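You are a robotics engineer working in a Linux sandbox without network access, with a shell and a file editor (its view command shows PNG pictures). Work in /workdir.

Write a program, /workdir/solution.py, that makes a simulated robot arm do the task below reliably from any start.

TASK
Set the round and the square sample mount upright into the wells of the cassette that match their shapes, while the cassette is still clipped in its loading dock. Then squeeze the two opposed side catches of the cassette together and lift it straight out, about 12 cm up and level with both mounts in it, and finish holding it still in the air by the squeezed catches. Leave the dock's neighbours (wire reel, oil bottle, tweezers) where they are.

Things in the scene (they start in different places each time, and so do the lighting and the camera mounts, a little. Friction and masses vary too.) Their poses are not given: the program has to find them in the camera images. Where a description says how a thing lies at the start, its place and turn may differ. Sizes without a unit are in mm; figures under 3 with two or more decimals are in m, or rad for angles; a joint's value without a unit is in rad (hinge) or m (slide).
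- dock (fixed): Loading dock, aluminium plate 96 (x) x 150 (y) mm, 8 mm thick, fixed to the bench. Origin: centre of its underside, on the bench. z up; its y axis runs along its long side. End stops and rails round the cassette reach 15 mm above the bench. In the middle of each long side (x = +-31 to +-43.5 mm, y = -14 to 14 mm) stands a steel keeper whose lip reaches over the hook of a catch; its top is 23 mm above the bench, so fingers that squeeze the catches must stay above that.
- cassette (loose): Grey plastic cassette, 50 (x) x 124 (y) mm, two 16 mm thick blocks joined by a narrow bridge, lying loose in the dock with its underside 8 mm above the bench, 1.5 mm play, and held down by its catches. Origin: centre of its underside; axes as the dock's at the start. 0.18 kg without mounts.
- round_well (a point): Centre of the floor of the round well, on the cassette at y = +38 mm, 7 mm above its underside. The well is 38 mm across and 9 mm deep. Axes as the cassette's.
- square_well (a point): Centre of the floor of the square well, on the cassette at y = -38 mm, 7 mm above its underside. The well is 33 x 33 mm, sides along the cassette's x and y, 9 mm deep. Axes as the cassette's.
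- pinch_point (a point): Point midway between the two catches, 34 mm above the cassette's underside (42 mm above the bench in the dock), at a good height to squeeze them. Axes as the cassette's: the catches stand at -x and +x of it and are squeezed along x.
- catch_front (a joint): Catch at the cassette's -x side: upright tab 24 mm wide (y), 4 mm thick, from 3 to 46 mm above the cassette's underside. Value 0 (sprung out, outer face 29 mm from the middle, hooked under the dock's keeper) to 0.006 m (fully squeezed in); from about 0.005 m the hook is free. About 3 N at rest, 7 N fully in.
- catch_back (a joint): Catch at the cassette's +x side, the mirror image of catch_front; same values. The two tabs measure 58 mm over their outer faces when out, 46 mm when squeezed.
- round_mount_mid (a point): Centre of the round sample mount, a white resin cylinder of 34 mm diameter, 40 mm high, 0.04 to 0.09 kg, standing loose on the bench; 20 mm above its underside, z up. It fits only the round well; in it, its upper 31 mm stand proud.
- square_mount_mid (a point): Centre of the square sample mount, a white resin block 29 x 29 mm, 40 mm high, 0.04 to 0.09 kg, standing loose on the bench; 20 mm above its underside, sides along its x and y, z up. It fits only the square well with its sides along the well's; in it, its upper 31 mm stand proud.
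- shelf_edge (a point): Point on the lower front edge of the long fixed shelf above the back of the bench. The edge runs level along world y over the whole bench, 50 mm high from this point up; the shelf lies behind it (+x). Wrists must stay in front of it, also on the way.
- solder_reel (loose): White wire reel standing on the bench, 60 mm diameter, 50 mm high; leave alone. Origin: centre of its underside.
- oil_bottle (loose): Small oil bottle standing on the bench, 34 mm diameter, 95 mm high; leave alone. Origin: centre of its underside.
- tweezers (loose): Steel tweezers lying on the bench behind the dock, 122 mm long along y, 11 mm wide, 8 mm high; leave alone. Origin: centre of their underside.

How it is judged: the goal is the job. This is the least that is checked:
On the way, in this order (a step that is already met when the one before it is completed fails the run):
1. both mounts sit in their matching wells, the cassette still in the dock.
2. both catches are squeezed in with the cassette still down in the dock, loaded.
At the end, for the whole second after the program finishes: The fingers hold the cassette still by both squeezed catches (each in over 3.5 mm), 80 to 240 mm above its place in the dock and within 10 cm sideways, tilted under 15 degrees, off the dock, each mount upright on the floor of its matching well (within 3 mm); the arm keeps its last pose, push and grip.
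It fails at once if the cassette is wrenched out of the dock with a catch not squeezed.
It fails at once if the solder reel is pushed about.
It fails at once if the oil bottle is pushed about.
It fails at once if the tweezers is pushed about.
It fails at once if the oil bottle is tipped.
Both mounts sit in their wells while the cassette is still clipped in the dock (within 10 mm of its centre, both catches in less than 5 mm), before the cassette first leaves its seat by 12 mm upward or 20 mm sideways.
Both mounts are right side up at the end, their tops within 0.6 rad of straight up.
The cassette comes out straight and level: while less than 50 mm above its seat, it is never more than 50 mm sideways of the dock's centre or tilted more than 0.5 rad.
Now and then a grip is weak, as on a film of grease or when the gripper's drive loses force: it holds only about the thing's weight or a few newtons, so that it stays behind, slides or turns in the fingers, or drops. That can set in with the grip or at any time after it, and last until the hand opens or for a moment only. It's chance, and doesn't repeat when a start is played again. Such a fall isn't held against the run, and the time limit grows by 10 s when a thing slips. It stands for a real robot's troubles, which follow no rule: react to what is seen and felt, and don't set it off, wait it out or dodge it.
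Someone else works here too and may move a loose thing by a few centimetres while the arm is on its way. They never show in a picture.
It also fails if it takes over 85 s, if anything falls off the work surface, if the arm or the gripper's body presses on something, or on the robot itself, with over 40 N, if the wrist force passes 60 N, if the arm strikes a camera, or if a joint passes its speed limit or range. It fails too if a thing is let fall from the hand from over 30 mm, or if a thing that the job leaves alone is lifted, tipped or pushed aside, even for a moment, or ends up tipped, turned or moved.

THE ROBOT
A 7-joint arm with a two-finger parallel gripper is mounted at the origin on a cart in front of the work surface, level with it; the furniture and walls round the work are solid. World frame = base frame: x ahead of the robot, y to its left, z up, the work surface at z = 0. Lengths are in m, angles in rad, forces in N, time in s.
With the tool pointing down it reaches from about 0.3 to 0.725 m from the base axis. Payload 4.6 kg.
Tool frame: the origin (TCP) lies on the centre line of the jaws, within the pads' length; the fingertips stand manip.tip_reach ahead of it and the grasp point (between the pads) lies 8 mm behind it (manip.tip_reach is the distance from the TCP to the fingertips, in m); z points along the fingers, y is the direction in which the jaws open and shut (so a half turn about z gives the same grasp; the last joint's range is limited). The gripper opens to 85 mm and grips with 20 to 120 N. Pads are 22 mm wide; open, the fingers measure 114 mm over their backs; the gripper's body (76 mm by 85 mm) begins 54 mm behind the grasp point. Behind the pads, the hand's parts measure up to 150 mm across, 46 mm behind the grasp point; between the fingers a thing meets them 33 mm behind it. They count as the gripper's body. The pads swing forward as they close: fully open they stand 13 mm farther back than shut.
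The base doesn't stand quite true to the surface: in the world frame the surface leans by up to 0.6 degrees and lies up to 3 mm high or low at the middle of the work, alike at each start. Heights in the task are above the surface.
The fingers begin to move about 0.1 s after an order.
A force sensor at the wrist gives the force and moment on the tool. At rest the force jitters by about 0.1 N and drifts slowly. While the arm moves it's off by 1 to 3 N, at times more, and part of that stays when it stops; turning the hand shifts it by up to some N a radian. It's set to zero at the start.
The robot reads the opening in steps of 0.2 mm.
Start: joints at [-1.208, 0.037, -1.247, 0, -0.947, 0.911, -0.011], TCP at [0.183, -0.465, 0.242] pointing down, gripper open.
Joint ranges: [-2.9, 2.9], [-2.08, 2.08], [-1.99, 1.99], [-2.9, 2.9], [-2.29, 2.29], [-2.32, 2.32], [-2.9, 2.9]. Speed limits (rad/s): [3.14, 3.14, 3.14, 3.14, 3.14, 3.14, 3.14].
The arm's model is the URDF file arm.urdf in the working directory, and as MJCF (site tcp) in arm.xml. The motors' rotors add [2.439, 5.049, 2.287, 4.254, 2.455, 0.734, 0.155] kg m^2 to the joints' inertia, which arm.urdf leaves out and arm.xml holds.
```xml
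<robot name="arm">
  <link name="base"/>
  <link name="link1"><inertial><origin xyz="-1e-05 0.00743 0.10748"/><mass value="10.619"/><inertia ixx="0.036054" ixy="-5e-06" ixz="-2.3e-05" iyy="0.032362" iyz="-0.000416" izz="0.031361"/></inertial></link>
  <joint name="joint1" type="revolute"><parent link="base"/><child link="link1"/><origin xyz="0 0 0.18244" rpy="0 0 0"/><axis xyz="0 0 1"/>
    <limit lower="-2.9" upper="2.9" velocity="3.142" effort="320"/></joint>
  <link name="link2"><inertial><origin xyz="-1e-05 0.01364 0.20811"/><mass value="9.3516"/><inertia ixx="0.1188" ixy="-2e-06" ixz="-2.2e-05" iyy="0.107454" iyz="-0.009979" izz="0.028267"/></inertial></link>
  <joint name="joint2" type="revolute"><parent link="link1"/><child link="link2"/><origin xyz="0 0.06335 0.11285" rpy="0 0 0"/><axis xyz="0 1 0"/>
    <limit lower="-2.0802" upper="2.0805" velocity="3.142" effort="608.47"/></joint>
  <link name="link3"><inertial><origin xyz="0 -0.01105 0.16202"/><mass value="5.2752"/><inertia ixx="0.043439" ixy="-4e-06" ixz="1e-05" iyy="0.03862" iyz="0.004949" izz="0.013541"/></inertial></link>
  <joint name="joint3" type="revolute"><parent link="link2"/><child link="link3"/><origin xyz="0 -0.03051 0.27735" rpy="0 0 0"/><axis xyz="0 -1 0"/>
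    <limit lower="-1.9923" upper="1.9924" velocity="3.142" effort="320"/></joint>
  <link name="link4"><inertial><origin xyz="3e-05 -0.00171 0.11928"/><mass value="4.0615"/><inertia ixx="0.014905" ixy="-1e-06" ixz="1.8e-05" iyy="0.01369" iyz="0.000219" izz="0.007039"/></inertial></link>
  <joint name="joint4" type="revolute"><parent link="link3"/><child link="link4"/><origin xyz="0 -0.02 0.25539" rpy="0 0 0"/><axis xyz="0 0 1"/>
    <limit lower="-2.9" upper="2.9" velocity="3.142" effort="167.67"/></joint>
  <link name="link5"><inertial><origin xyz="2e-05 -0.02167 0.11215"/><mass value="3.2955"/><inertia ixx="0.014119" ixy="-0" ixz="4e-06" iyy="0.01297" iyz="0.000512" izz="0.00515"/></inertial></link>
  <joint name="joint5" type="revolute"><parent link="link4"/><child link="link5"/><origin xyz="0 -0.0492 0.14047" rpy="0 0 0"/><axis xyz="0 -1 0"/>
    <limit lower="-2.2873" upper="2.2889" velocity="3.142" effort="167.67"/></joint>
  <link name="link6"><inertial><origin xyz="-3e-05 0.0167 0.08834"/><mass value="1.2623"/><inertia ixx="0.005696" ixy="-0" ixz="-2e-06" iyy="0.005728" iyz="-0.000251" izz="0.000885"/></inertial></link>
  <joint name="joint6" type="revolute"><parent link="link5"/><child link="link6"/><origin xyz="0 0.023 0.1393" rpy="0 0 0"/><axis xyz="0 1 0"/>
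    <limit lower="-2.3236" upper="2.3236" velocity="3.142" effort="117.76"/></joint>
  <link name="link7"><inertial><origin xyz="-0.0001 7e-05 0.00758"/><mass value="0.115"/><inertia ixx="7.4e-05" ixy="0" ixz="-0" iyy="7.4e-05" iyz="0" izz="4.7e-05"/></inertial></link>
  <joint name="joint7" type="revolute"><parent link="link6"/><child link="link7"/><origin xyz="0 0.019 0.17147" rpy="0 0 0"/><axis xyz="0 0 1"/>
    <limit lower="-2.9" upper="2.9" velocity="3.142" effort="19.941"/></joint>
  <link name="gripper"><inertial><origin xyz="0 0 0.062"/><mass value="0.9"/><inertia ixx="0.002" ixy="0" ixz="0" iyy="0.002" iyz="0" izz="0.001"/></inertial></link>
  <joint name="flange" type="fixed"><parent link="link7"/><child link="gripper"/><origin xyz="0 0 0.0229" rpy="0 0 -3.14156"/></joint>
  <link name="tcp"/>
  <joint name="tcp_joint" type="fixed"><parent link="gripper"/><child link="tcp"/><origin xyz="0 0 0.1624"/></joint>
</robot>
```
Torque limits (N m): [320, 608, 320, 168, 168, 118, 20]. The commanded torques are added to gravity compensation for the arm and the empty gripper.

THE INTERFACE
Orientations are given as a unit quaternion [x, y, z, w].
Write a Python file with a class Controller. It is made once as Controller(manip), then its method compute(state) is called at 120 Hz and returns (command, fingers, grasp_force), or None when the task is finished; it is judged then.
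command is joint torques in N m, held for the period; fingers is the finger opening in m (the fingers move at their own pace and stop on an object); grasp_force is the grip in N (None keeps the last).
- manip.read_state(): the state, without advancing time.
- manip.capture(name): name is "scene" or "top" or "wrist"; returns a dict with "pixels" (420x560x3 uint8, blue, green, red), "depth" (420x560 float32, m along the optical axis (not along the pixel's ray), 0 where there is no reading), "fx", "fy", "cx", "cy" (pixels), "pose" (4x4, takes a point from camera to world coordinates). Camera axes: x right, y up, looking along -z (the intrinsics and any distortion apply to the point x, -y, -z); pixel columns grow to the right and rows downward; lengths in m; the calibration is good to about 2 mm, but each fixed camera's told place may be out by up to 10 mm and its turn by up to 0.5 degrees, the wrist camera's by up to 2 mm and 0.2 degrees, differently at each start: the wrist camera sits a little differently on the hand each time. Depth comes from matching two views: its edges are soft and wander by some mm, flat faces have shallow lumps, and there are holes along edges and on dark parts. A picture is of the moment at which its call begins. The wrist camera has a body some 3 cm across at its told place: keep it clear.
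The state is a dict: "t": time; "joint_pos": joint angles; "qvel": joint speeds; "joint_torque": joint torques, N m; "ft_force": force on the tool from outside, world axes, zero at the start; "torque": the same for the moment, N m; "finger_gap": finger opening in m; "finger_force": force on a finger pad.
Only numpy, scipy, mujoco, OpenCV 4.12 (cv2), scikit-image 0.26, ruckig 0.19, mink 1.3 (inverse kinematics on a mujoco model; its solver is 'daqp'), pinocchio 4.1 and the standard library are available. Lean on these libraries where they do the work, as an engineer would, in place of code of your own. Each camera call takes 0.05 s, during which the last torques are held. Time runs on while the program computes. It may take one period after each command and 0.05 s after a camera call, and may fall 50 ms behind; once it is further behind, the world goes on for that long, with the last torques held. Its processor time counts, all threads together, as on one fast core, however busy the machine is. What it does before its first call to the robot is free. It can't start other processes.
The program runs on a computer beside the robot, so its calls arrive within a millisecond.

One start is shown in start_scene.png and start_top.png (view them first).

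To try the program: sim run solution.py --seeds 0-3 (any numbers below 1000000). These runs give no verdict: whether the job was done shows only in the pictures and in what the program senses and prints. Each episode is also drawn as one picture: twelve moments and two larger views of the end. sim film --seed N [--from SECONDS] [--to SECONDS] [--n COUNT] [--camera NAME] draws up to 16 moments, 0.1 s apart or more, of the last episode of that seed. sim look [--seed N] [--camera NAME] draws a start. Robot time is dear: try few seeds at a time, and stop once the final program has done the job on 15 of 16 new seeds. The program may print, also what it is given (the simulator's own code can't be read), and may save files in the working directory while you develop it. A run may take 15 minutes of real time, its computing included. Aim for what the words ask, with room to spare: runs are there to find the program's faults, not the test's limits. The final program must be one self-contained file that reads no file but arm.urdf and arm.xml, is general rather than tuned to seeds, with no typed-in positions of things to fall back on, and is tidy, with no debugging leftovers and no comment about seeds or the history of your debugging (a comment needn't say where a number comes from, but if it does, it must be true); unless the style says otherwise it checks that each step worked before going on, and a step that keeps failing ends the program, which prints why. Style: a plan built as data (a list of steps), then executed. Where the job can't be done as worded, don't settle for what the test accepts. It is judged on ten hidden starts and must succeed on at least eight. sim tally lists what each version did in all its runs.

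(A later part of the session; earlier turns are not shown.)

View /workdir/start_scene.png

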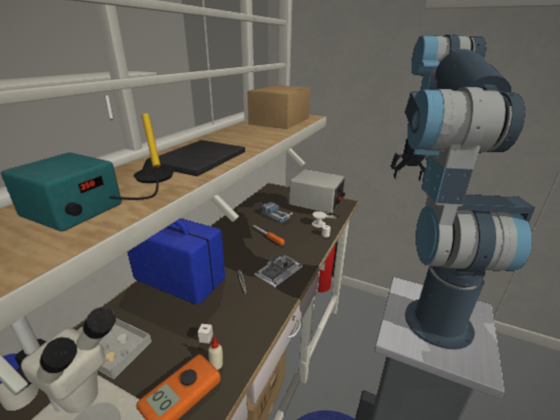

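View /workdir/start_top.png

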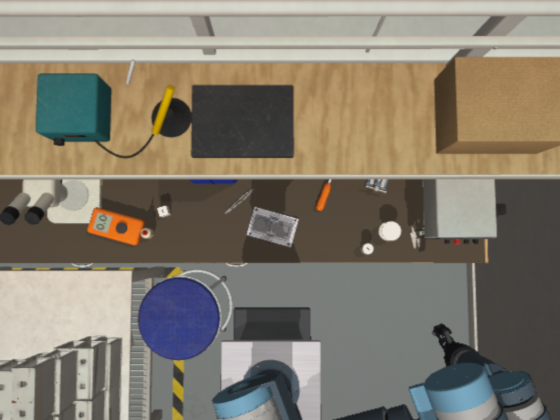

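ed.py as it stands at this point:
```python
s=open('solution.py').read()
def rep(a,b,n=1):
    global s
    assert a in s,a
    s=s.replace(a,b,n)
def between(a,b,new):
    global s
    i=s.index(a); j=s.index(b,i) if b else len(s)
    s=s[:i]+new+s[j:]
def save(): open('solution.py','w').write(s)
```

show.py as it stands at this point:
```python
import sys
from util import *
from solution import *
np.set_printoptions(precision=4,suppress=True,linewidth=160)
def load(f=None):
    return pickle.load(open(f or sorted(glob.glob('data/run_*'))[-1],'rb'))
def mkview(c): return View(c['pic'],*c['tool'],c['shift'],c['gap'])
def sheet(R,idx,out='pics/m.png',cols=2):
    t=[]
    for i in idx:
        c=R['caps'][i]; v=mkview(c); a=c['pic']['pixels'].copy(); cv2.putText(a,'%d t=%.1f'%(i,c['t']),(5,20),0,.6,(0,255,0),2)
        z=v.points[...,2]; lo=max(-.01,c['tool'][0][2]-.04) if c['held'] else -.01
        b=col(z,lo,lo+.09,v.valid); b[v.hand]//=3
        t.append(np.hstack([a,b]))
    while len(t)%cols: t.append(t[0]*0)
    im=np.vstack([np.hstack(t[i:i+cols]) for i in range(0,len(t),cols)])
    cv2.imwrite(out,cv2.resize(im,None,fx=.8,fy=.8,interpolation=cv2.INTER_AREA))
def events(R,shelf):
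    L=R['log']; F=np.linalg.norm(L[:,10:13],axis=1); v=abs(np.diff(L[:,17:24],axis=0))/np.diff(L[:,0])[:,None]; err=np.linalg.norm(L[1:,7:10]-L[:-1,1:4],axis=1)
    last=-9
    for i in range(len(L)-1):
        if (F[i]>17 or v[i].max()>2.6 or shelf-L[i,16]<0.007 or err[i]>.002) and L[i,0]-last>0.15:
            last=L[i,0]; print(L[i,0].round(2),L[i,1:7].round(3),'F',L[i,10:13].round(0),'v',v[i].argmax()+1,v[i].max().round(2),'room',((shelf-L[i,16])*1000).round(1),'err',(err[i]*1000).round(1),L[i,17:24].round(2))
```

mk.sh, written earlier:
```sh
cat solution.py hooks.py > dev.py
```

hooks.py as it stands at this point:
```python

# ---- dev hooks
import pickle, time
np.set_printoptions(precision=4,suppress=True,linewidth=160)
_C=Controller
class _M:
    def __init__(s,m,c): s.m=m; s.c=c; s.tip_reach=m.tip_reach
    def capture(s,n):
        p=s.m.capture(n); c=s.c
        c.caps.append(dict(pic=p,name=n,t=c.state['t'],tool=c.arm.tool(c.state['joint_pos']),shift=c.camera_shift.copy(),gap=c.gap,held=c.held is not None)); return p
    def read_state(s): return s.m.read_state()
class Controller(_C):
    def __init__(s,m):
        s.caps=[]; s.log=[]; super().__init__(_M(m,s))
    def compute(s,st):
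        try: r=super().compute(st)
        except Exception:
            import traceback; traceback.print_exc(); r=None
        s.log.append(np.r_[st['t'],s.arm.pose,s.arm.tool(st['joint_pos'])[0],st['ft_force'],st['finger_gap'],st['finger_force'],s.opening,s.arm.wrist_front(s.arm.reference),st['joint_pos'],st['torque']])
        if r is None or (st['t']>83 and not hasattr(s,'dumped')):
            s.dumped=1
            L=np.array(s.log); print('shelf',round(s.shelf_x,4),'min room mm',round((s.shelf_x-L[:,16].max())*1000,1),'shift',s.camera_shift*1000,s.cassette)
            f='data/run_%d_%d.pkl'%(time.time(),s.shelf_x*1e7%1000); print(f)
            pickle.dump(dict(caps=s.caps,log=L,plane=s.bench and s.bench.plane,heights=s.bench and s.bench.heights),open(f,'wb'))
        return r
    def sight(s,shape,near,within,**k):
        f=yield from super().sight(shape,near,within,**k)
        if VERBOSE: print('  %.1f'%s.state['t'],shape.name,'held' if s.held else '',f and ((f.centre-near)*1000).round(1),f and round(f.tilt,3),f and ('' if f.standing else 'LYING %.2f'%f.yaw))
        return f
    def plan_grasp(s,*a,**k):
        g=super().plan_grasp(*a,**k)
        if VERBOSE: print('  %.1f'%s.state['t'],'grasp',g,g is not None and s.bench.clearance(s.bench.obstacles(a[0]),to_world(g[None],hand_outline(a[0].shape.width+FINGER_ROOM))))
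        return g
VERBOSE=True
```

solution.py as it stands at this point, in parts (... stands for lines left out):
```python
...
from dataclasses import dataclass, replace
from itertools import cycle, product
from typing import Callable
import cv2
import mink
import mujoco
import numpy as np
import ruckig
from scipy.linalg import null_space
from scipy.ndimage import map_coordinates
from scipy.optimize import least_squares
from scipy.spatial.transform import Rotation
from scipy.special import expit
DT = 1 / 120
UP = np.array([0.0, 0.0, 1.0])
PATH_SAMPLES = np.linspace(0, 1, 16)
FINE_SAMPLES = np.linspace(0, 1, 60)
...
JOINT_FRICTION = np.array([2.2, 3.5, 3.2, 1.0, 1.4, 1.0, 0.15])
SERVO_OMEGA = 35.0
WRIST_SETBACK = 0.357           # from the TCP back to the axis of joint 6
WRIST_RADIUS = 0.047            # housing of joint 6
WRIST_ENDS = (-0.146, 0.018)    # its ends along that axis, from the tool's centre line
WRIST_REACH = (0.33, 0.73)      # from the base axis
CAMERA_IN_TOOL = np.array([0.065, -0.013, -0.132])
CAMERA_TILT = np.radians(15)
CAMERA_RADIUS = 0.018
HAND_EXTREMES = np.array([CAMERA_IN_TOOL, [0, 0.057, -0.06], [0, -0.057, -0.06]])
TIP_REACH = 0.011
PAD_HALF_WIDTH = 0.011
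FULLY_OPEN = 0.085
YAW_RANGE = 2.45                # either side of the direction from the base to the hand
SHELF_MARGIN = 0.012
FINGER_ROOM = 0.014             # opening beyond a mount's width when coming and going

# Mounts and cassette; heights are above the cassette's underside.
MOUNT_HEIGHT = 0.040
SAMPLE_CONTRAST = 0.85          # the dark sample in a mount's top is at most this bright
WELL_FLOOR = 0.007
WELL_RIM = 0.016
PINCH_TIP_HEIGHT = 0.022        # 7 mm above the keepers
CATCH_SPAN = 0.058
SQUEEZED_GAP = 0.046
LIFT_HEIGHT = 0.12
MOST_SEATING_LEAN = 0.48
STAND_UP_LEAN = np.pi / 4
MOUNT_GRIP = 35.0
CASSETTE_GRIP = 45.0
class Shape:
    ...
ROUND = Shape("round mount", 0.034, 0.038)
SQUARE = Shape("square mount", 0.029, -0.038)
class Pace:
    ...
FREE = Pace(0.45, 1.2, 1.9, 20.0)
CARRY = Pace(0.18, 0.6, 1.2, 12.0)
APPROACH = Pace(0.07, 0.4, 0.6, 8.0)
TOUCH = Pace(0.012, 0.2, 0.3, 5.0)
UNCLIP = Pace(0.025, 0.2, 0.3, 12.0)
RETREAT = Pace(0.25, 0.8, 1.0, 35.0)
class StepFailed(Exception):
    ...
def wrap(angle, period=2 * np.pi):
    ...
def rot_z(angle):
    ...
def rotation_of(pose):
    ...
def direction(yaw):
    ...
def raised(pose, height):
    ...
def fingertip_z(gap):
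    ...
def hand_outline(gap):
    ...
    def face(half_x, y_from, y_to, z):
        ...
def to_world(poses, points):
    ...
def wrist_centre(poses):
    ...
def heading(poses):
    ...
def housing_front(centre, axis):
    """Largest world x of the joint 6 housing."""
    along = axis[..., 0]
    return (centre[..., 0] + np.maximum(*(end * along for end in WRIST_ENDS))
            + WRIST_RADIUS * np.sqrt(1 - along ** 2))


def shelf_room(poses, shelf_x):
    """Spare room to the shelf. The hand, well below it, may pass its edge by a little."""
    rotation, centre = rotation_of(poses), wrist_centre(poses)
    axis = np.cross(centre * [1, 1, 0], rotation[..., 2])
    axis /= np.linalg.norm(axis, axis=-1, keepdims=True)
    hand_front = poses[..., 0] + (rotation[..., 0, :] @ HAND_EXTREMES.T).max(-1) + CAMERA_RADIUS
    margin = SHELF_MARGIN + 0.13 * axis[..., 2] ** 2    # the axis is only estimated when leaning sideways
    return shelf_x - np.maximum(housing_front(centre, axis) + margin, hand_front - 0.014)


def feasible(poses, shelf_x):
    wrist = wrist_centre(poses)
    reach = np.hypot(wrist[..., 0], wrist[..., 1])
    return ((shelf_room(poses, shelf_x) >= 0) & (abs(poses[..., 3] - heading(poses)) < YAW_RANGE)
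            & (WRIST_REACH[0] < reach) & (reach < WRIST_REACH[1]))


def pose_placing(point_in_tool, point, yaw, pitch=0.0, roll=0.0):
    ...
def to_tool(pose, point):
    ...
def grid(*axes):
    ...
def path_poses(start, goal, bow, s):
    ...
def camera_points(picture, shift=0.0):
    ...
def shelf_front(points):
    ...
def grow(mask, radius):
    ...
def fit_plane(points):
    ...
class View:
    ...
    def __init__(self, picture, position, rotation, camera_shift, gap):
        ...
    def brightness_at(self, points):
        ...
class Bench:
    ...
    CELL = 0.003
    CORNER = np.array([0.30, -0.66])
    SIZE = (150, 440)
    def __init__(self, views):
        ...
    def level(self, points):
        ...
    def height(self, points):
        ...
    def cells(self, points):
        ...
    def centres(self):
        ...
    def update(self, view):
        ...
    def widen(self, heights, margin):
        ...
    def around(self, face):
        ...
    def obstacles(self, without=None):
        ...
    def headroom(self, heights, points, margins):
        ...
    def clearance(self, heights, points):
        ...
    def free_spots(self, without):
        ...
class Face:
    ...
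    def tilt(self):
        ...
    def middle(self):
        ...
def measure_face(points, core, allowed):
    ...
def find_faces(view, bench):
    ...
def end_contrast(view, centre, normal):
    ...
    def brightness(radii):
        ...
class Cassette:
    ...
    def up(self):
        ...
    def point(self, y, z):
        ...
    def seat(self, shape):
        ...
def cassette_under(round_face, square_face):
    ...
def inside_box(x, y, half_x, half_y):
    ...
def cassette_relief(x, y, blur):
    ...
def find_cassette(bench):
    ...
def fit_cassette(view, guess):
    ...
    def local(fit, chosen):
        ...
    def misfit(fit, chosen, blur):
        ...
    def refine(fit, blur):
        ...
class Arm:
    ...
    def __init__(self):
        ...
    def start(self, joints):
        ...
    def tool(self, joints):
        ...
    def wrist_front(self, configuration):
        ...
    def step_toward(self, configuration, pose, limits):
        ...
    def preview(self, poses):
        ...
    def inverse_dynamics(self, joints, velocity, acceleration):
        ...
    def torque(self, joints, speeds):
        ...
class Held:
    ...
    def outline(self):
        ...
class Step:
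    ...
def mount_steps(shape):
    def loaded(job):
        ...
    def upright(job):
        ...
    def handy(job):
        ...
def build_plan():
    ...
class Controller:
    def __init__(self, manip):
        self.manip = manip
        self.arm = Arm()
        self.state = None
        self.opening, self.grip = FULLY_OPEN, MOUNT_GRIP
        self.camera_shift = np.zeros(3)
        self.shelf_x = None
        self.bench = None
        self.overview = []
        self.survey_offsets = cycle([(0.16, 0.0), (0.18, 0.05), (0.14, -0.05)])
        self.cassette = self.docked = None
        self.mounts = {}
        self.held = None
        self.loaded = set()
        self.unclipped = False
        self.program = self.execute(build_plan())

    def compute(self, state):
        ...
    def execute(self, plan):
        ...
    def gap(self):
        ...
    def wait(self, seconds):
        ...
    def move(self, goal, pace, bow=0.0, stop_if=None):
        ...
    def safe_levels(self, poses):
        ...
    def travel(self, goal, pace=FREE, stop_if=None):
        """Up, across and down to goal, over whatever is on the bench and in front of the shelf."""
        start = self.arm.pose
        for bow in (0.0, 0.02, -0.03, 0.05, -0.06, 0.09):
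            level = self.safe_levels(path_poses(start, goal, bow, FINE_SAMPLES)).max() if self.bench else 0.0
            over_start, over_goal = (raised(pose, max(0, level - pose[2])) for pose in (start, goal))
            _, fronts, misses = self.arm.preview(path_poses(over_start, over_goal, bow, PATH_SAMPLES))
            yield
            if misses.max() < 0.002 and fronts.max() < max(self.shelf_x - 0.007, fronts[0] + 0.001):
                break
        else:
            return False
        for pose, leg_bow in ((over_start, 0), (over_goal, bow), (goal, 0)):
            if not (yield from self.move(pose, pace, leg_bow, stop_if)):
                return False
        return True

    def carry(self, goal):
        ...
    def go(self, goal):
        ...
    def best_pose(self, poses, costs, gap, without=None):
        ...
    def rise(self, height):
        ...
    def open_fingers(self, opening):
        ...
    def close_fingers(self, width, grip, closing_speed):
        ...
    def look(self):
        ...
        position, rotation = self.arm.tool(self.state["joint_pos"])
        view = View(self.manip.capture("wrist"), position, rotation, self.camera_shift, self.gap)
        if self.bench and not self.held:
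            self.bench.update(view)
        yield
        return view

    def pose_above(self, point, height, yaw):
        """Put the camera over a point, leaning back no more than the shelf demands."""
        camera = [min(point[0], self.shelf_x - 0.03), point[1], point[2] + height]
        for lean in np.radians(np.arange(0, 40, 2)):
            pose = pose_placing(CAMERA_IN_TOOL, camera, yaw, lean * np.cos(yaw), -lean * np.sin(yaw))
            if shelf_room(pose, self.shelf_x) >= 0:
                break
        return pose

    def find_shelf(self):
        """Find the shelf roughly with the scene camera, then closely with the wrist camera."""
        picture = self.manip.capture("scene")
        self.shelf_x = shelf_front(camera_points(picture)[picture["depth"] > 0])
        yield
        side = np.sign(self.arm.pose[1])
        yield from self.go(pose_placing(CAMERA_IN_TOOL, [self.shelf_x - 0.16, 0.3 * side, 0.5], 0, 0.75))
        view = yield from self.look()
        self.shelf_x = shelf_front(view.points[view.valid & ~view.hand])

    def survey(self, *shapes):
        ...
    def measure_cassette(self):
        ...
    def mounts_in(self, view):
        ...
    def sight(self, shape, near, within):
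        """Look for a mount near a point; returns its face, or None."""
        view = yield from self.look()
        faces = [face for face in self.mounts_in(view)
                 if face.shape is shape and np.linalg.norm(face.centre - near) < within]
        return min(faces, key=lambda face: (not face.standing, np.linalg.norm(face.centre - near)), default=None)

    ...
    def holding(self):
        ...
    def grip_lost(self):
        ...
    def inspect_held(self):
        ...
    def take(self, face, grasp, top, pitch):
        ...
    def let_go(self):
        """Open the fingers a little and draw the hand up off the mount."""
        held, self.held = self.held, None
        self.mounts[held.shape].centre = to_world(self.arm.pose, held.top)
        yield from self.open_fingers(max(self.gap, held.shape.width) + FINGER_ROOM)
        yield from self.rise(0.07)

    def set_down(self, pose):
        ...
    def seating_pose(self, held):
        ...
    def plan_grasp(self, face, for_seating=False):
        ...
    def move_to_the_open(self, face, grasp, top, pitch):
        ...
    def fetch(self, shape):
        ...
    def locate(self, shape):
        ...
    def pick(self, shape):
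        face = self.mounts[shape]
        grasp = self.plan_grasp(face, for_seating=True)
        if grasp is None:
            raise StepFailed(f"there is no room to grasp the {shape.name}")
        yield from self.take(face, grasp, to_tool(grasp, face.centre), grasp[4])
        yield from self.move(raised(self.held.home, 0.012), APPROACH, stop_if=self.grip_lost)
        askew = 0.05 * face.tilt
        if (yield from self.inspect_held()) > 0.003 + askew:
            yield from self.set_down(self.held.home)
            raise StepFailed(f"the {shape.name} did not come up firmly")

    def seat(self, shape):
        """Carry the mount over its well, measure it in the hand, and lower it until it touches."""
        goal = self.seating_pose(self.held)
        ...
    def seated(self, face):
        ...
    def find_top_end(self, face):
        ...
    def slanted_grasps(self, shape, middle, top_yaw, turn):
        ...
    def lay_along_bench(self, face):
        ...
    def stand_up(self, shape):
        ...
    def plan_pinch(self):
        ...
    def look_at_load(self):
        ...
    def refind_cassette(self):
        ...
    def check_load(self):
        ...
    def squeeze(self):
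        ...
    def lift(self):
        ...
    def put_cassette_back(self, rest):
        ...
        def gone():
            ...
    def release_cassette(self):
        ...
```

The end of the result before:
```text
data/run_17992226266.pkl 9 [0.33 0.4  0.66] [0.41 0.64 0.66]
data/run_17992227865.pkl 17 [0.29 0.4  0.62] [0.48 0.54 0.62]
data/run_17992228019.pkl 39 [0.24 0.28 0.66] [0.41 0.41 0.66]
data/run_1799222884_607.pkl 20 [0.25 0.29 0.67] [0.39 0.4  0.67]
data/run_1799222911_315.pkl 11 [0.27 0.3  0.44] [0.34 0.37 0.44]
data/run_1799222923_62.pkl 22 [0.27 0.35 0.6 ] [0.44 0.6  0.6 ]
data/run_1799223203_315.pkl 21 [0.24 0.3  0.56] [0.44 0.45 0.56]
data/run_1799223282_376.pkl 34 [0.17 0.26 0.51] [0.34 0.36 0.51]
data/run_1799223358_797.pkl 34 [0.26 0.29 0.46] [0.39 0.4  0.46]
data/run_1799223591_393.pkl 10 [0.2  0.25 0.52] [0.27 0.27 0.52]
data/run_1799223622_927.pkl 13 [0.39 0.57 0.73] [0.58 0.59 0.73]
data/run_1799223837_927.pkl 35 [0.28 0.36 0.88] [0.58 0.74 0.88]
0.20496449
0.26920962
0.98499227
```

```bash
cd /workdir; python - <<'E'
from ed import *
rep("SAMPLE_CONTRAST = 0.85          # the dark sample in a mount's top is at most this bright","SAMPLE_CONTRAST = 0.8           # an end with a spot darker than this holds the sample: it is the top")
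rep('''        return min(faces, key=lambda face: (not face.standing, np.linalg.norm(face.centre - near)), default=None)
''','''        face = min(faces, key=lambda face: (not face.standing, np.linalg.norm(face.centre - near)), default=None)
        if face is not None and face.marked:
            self.right_side_up.add(shape)
        return face
''')
rep("        self.loaded = set()\n","        self.right_side_up = set()\n        self.loaded = set()\n")
rep("        held, self.held = self.held, None\n","        held, self.held = self.held, None\n        self.right_side_up.discard(held.shape)\n")
rep('''            raise StepFailed(f"the {shape.name} did not come up firmly")
''','''            raise StepFailed(f"the {shape.name} did not come up firmly")
        if shape not in self.right_side_up:
            yield from self.set_down(self.held.home)
            raise StepFailed(f"the {shape.name} stands on its head")
''')
save()
h=open('hooks.py').read().replace("caps=s.caps,","caps=s.caps[:45],"); open('hooks.py','w').write(h)
E
rm data/run_179922[23][0-5]*; sh mk.sh; for s in 13 24 9; do sim run dev.py --seeds $s & done; wait
```

```text
seed 24: ran (13.6 s)
  peaks (forces smoothed over 0.04 s; joint_speed as a share of its limit): {'wrist_N': 2.53, 'joint_speed': 0.59}; upsets: ['round_mount was moved 35 mm at 2.7 s']
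  printed:
    7.7 s: 'measure cassette' failed: the arm's way is blocked
    8.8 s: 'measure cassette' failed: the arm's way is blocked
    10.0 s: 'measure cassette' failed: the arm's way is blocked
    11.1 s: 'measure cassette' failed: the arm's way is blocked
    12.3 s: 'measure cassette' failed: the arm's way is blocked
    Giving up: 'measure cassette' failed 5 times.
    shelf 0.6233 min room mm 8.7 shift [0. 0. 0.] None
    data/run_1799223946_393.pkl
seed 24 drawn, picture: /workdir/pics/film_20_24.png
1 run
seed 9: ran (40.88 s, 0.07 s of it while the program computed)
  peaks (forces smoothed over 0.04 s; joint_speed as a share of its limit): {'wrist_N': 14.55, 'joint_speed': 0.6}; upsets: ['round_mount was moved 22 mm at 10.2 s']
  printed:
      11.0 round mount  [-18.2  -8.6  -1.3] 0.004 
      11.0 grasp [ 0.5064 -0.373   0.034   0.      0.      0.    ] [0.018]
      11.0 grasp [ 0.5064 -0.373   0.034   0.      0.      0.    ] [0.018]
      11.8 round mount  [-0.4 -0.4  0.5] 0.008 
      14.1 round mount held [-0.6 -0.2 -0.1] 0.01 
      18.2 round mount held [ 0.1 -0.1  0.1] 0.007 
      20.9 round mount  [0.3 0.2 0.2] 0.01 
      22.0 square mount  [ 0.7  1.6 -0.9] 0.005 
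      22.0 grasp [ 0.4482  0.1728  0.0326 -0.7778  0.      0.    ] [0.018]
      22.0 grasp [ 0.4482  0.1728  0.0326 -0.7778  0.      0.    ] [0.018]
      23.1 square mount  [ 0.1 -0.1  0.4] 0.008 
      25.3 square mount held [-0.5 -0.4 -0. ] 0.009 
      29.3 square mount held [-0.4 -0.1  0.1] 0.01 
      32.0 square mount  [-0.4  0.3  0.5] 0.008 
      36.4 square mount held [-0.3 -0.1  0.8] 0.006 
      37.1 square mount held [-0.2  0.  -0.2] 0.009 
      38.0 square mount held [-0.2 -0.  -0.2] 0.01 
      39.1 square mount held [-0.3 -0.2 -0.1] 0.009 
      39.6 square mount held [-0.3 -0.2  0. ] 0.01 
    39.6 s: done, holding the loaded cassette.
    shelf 0.6227 min room mm 13.6 shift [ 0.4396 -1.4199  0.    ] Cassette(origin=array([ 0.539 , -0.0071,  0.0096]), yaw=np.float64(0.24677079813826563), dip=0.0, bank=0.0)
    data/run_1799223972_826.pkl
seed 9 drawn, picture: /workdir/pics/film_21_9.png
1 run
seed 13: ran (67.13 s, 0.07 s of it while the program computed)
  peaks (forces smoothed over 0.04 s; joint_speed as a share of its limit): {'wrist_N': 10.94, 'joint_speed': 0.59}; upsets: ['round_mount was moved 32 mm at 4.5 s']
  printed:
      12.0 round mount  [-0.2  1.5 -1.2] 0.005 
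      12.0 grasp [0.4437 0.1477 0.034  0.     0.1047 0.    ] [0.018]
      12.0 grasp [0.4437 0.1477 0.034  0.     0.1047 0.    ] [0.018]
      12.9 round mount  [0.4 0.1 0.1] 0.013 
      15.1 round mount held [-0.2  0.2 -0.3] 0.011 
      18.6 round mount held [-0.   0.2  0.1] 0.009 
      21.4 round mount  [ 0.3 -0.1  0.1] 0.005 
      23.1 square mount  [ 0.3  1.6 -1.5] 0.003 
      23.1 grasp [ 0.4631 -0.3846  0.0356  0.5831  0.      0.    ] [0.018]
      23.1 grasp [ 0.4631 -0.3846  0.0356  0.5831  0.      0.    ] [0.018]
      24.1 square mount  [0.7 0.1 0.1] 0.009 
      26.3 square mount held [-0.2 -0.1 -0.2] 0.012 
      30.4 square mount held [0.2 0.3 0.2] 0.007 
      33.2 square mount  [-0.   0.3  0.2] 0.005 
    34.3 s: 'check load' failed: the round mount is not in its well
      37.9 round mount  [-0.3  0.1 13.6] 0.01 
      38.7 square mount  [-0.2  0.1 13.6] 0.007 
    42.2 s: 'check load' failed: the round mount is not in its well
      45.8 round mount  [-0.2  0.2 13.6] 0.006 
      46.6 square mount  [-0.1 -0.6 13.5] 0.005 
    50.0 s: 'check load' failed: the round mount is not in its well
      53.7 round mount  [-0.1 -0.1 13.6] 0.01 
      54.5 square mount  [ 0.1  0.4 13.6] 0.002 
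    57.9 s: 'check load' failed: the round mount is not in its well
      61.6 round mount  [ 0.1 -0.3 13.7] 0.008 
      62.4 square mount  [-0.3 -0.2 13.6] 0.001 
    65.8 s: 'check load' failed: the round mount is not in its well
    Giving up: 'check load' failed 5 times.
    shelf 0.6218 min room mm 10.3 shift [ 0.2837 -1.8876  0.    ] Cassette(origin=array([0.554 , 0.0392, 0.0109]), yaw=np.float64(-0.21663207395303474), dip=0.0, bank=0.0)
    data/run_1799223989_744.pkl
seed 13 drawn, picture: /workdir/pics/film_19_13.png
1 run
```

```bash
cd /workdir; python - <<'E'
from show import *
A=load('data/run_1799223989_744.pkl'); B=load('data/run_1799223946_393.pkl')
for R in A,B:
    L=R['log']
    for c in R['caps'][5:]:
        if c['t']<10.5 or 34<c['t']<35: print(c['t'],L[np.searchsorted(L[:,0],c['t'])-1,1:7])
print(B['log'][::60,:7][10:])
b=Bench([mkview(c) for c in B['caps'][2:5]]); print(find_cassette(b))
sheet(dict(caps=[c for c in A['caps'] if 6<c['t']<10.5 or 34<c['t']<35]+B['caps'][5:6]),range(4))
E
```

View /workdir/pics/m.png

```text
7.725 [ 0.5588 -0.0071  0.1503  1.3963  0.     -0.    ]
10.3333 [ 0.5616  0.0834  0.1494 -1.7885 -0.0151  0.0682]
34.2083 [ 0.6407  0.0145  0.1752  1.3542  0.1426 -0.6477]
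7.0583 [ 0.5451  0.1105  0.1504 -1.5708  0.      0.0349]
8.2167 [ 0.5451  0.1075  0.1504 -1.5708  0.      0.0349]
9.375 [ 0.5451  0.1075  0.1504 -1.5708  0.      0.0349]
[[ 5.2     0.4347  0.2715  0.2257  0.      0.2618 -0.    ]
 [ 5.75    0.4362  0.2846  0.2246 -0.0216  0.2577 -0.0056]
 [ 6.25    0.4863  0.2045  0.1905 -0.7339  0.0915 -0.0825]
 [ 6.75    0.5414  0.1164  0.1529 -1.5185 -0.0013  0.025 ]
 [ 7.3     0.5451  0.1105  0.1541 -1.5708  0.      0.0349]
 [ 7.8     0.5451  0.1101  0.1766 -1.5708  0.      0.0349]
 [ 8.35    0.5451  0.1075  0.1505 -1.5708  0.      0.0349]
 [ 8.85    0.5451  0.1075  0.1804 -1.5708  0.      0.0349]
 [ 9.35    0.5451  0.1075  0.1504 -1.5708  0.      0.0349]
 [ 9.9     0.5451  0.1075  0.1799 -1.5708  0.      0.0349]
 [10.4     0.5451  0.1075  0.1504 -1.5708  0.      0.0349]
 [10.95    0.5451  0.1075  0.173  -1.5708  0.      0.0349]
 [11.45    0.5451  0.1075  0.1549 -1.5708  0.      0.0349]
 [12.      0.5451  0.1075  0.1605 -1.5708  0.      0.0349]]
Cassette(origin=array([0.5535, 0.0675, 0.0128]), yaw=np.float64(0.0), dip=0.0, bank=0.0)
```

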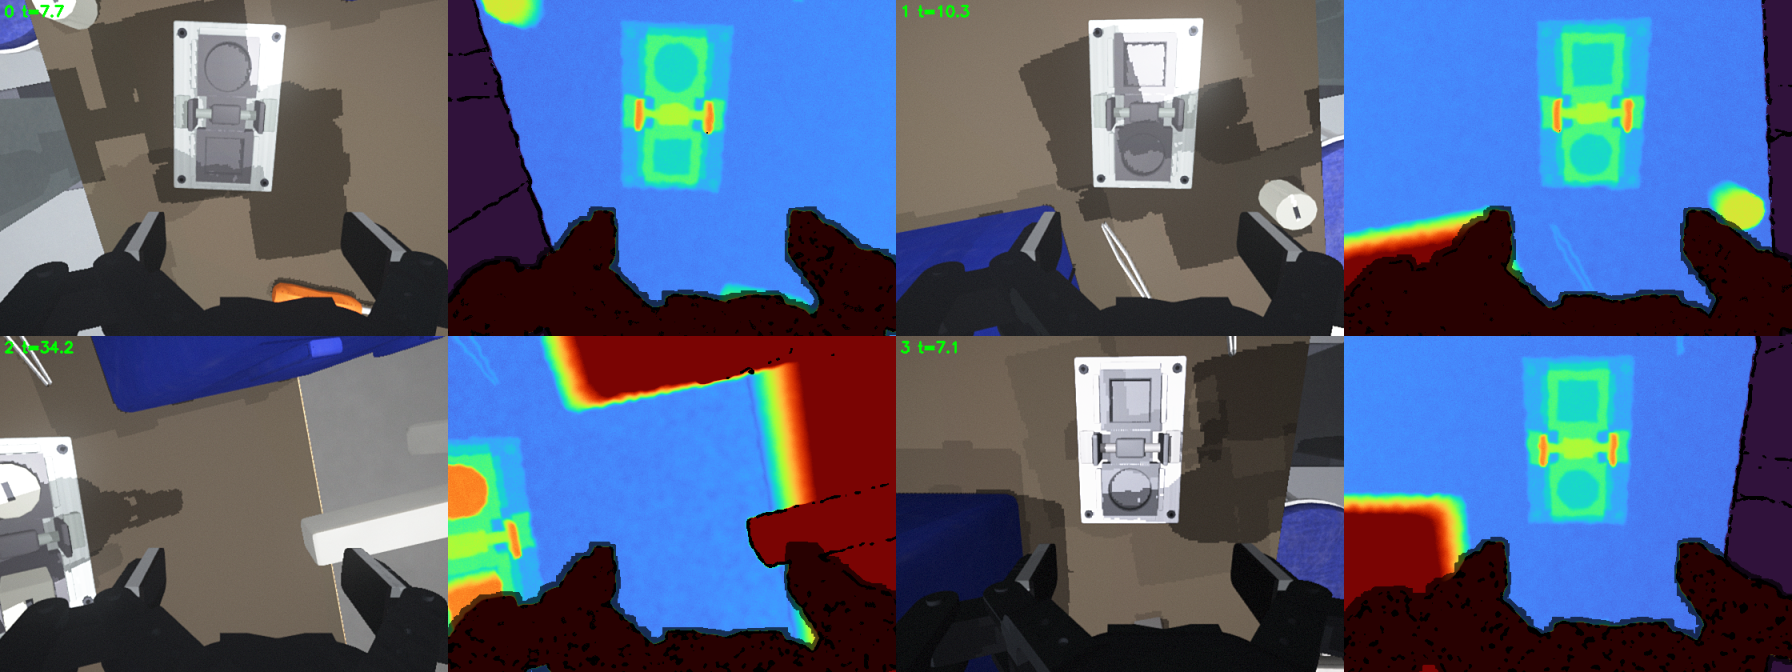

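```bash
cd /workdir; python - <<'E'
from ed import *
between('def shelf_room','def feasible','''def hand_room(poses, shelf_x):
    """Spare room from the camera and the linkages to the shelf; well below it they may pass its edge a little."""
    x, _, z = np.moveaxis(to_world(poses, HAND_EXTREMES), -1, 0)
    return (shelf_x + np.where(z < 0.31, 0.014, -0.01) - x - CAMERA_RADIUS).min(-1)


def wrist_room(poses, shelf_x):
    centre = wrist_centre(poses)
    axis = np.cross(centre * [1, 1, 0], rotation_of(poses)[..., 2])
    axis /= np.linalg.norm(axis, axis=-1, keepdims=True)
    margin = SHELF_MARGIN + 0.13 * axis[..., 2] ** 2    # the axis is only estimated when leaning sideways
    return shelf_x - margin - housing_front(centre, axis)


''')
rep('''    return ((shelf_room(poses, shelf_x) >= 0) & (abs(poses[..., 3] - heading(poses)) < YAW_RANGE)
            & (WRIST''','''    return ((wrist_room(poses, shelf_x) >= 0) & (hand_room(poses, shelf_x) >= 0)
            & (abs(poses[..., 3] - heading(poses)) < YAW_RANGE) & (WRIST''')
between("    def pose_above","    def find_shelf",'''    def pose_above(self, point, height, yaw):
        """Put the camera over a point, swung back about that point no more than the shelf demands."""
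        lean = np.radians(np.arange(30))
        camera = point + height * np.c_[-np.sin(lean), 0 * lean, np.cos(lean)]
        poses = pose_placing(CAMERA_IN_TOOL, camera, yaw, lean * np.cos(yaw), -lean * np.sin(yaw))
        usable = feasible(poses, self.shelf_x)
        if not usable.any():
            raise StepFailed("there is no safe place to look from")
        return poses[usable][0]

''')
rep('''            _, fronts, misses = self.arm.preview(path_poses(over_start, over_goal, bow, PATH_SAMPLES))
            yield
            if misses.max() < 0.002 and fronts.max() < max(self.shelf_x - 0.007, fronts[0] + 0.001):
''','''            poses = path_poses(over_start, over_goal, bow, PATH_SAMPLES)
            _, fronts, misses = self.arm.preview(poses)
            room = np.minimum(self.shelf_x - 0.008 - fronts, hand_room(poses, self.shelf_x) + 0.003)
            yield
            if misses.max() < 0.002 and room.min() > min(0, room[0] - 0.001):
''')
rep("(0.0, 0.02, -0.03, 0.05, -0.06, 0.09)","(0.0, 0.015, 0.035, -0.03, 0.06, -0.06, 0.09)")
save()
E
cat > t3.py <<'E'
# offline: every viewpoint, pinch and seating pose, and the paths between them, over a wide range of docks
from solution import *
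np.set_printoptions(precision=3,suppress=True,linewidth=160)
r=np.random.default_rng(1); bad=0; rolls=[]
def run(c,g):
    try:
        for _ in range(12): next(g)
    except StopIteration as e: return e.value
for k in range(300):
    c=Controller(None); c.arm.start(np.array([-1.208, 0.037, -1.247, 0, -0.947, 0.911, -0.011])); c.shelf_x=.621
    def move(goal,pace,bow=0.,stop_if=None,c=c):
        j,f,m=c.arm.preview(path_poses(c.arm.pose,goal,bow,np.linspace(0,1,25))); c.arm.reference.update(j[-1]); c.arm.pose=goal; c.front=max(c.front,f.max()); return True; yield
    c.move=move; c.front=0
    c.cassette=Cassette(np.array([r.uniform(.46,.565),r.uniform(-.11,.12),.01]),r.uniform(-.5,.5)); o=c.cassette.origin
    try:
        G=[pose_placing(CAMERA_IN_TOOL,[.46,y,.37],0,.26) for y in(-.3,.3)]
        for sd in r.permutation([1,-1]): y=c.cassette.yaw+sd*np.pi/2; G.append(c.pose_above(o+.022*direction(y),.27,y))
        for sh in (ROUND,SQUARE):
            G.append(c.pose_above(np.array([r.uniform(.41,.62)+.02,r.choice([-1,1])*r.uniform(.12,.43),.04]),.235,0.))
            G.append(raised(c.seating_pose(Held(sh,np.array([0,0,-.008]),r.uniform(0,.2),0,0)),.06))
        p=c.plan_pinch(); rolls.append(p[4:]); G+=[c.pose_above(o+.045*direction(p[3]),.27,p[3]),raised(p,.05),p,raised(p,.12)]
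        for i,g in enumerate(G):
            if not run(c,c.travel(g)): print('blocked',i,c.cassette,g); bad+=1; break
        if c.front>.614: print('front',c.front)
    except Exception as e: print('EXC',repr(e),c.cassette,len(G)); bad+=1
print(bad,np.degrees(abs(np.array(rolls))).max(0),(abs(np.array(rolls))>0).mean(0))
E
python t3.py
```

```text
EXC TypeError("unsupported operand type(s) for +: 'NoneType' and 'list'") Cassette(origin=array([0.556, 0.049, 0.01 ]), yaw=0.0003564307368709718, dip=0.0, bank=0.0) 5
EXC TypeError("unsupported operand type(s) for +: 'NoneType' and 'list'") Cassette(origin=array([ 0.565, -0.05 ,  0.01 ]), yaw=0.34904452185927204, dip=0.0, bank=0.0) 7
EXC TypeError("unsupported operand type(s) for +: 'NoneType' and 'list'") Cassette(origin=array([ 0.559, -0.105,  0.01 ]), yaw=-0.3818947728491413, dip=0.0, bank=0.0) 5
EXC TypeError("unsupported operand type(s) for +: 'NoneType' and 'list'") Cassette(origin=array([0.545, 0.115, 0.01 ]), yaw=-0.30260574761019454, dip=0.0, bank=0.0) 5
EXC TypeError("unsupported operand type(s) for +: 'NoneType' and 'list'") Cassette(origin=array([ 0.562, -0.071,  0.01 ]), yaw=0.1137785589494178, dip=0.0, bank=0.0) 7
EXC TypeError("unsupported operand type(s) for +: 'NoneType' and 'list'") Cassette(origin=array([0.561, 0.118, 0.01 ]), yaw=-0.4574741661117291, dip=0.0, bank=0.0) 5
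EXC TypeError("unsupported operand type(s) for +: 'NoneType' and 'list'") Cassette(origin=array([ 0.56 , -0.091,  0.01 ]), yaw=-0.18481153228291058, dip=0.0, bank=0.0) 5
EXC TypeError("unsupported operand type(s) for +: 'NoneType' and 'list'") Cassette(origin=array([0.562, 0.054, 0.01 ]), yaw=0.37203576802466287, dip=0.0, bank=0.0) 5
EXC TypeError("unsupported operand type(s) for +: 'NoneType' and 'list'") Cassette(origin=array([0.562, 0.083, 0.01 ]), yaw=-0.4902151207055412, dip=0.0, bank=0.0) 5
EXC TypeError("unsupported operand type(s) for +: 'NoneType' and 'list'") Cassette(origin=array([0.558, 0.111, 0.01 ]), yaw=-0.10651246790006763, dip=0.0, bank=0.0) 7
EXC TypeError("unsupported operand type(s) for +: 'NoneType' and 'list'") Cassette(origin=array([0.558, 0.072, 0.01 ]), yaw=-0.29958914925115865, dip=0.0, bank=0.0) 5
EXC TypeError("unsupported operand type(s) for +: 'NoneType' and 'list'") Cassette(origin=array([0.53 , 0.086, 0.01 ]), yaw=-0.4265883330844673, dip=0.0, bank=0.0) 5
EXC TypeError("unsupported operand type(s) for +: 'NoneType' and 'list'") Cassette(origin=array([0.539, 0.07 , 0.01 ]), yaw=-0.48233403615294324, dip=0.0, bank=0.0) 5
EXC TypeError("unsupported operand type(s) for +: 'NoneType' and 'list'") Cassette(origin=array([ 0.553, -0.09 ,  0.01 ]), yaw=-0.2429101360126108, dip=0.0, bank=0.0) 5
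EXC TypeError("unsupported operand type(s) for +: 'NoneType' and 'list'") Cassette(origin=array([ 0.562, -0.028,  0.01 ]), yaw=0.1614055922360822, dip=0.0, bank=0.0) 7
EXC TypeError("unsupported operand type(s) for +: 'NoneType' and 'list'") Cassette(origin=array([0.56 , 0.033, 0.01 ]), yaw=-0.20352145733616955, dip=0.0, bank=0.0) 5
EXC TypeError("unsupported operand type(s) for +: 'NoneType' and 'list'") Cassette(origin=array([0.546, 0.107, 0.01 ]), yaw=0.4689264863063872, dip=0.0, bank=0.0) 7
EXC TypeError("unsupported operand type(s) for +: 'NoneType' and 'list'") Cassette(origin=array([0.546, 0.096, 0.01 ]), yaw=-0.4515699643484773, dip=0.0, bank=0.0) 5
EXC TypeError("unsupported operand type(s) for +: 'NoneType' and 'list'") Cassette(origin=array([ 0.563, -0.04 ,  0.01 ]), yaw=-0.38157574073488376, dip=0.0, bank=0.0) 5
EXC TypeError("unsupported operand type(s) for +: 'NoneType' and 'list'") Cassette(origin=array([0.561, 0.085, 0.01 ]), yaw=0.20341174112479277, dip=0.0, bank=0.0) 7
EXC TypeError("unsupported operand type(s) for +: 'NoneType' and 'list'") Cassette(origin=array([ 0.564, -0.022,  0.01 ]), yaw=-0.4552162454245552, dip=0.0, bank=0.0) 5
EXC TypeError("unsupported operand type(s) for +: 'NoneType' and 'list'") Cassette(origin=array([ 0.547, -0.101,  0.01 ]), yaw=-0.3865583749687005, dip=0.0, bank=0.0) 5
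EXC TypeError("unsupported operand type(s) for +: 'NoneType' and 'list'") Cassette(origin=array([0.555, 0.083, 0.01 ]), yaw=0.3244225168815499, dip=0.0, bank=0.0) 7
EXC TypeError("unsupported operand type(s) for +: 'NoneType' and 'list'") Cassette(origin=array([0.543, 0.075, 0.01 ]), yaw=-0.13483472810412755, dip=0.0, bank=0.0) 5
24 [8. 4.] [0.007 0.051]
```

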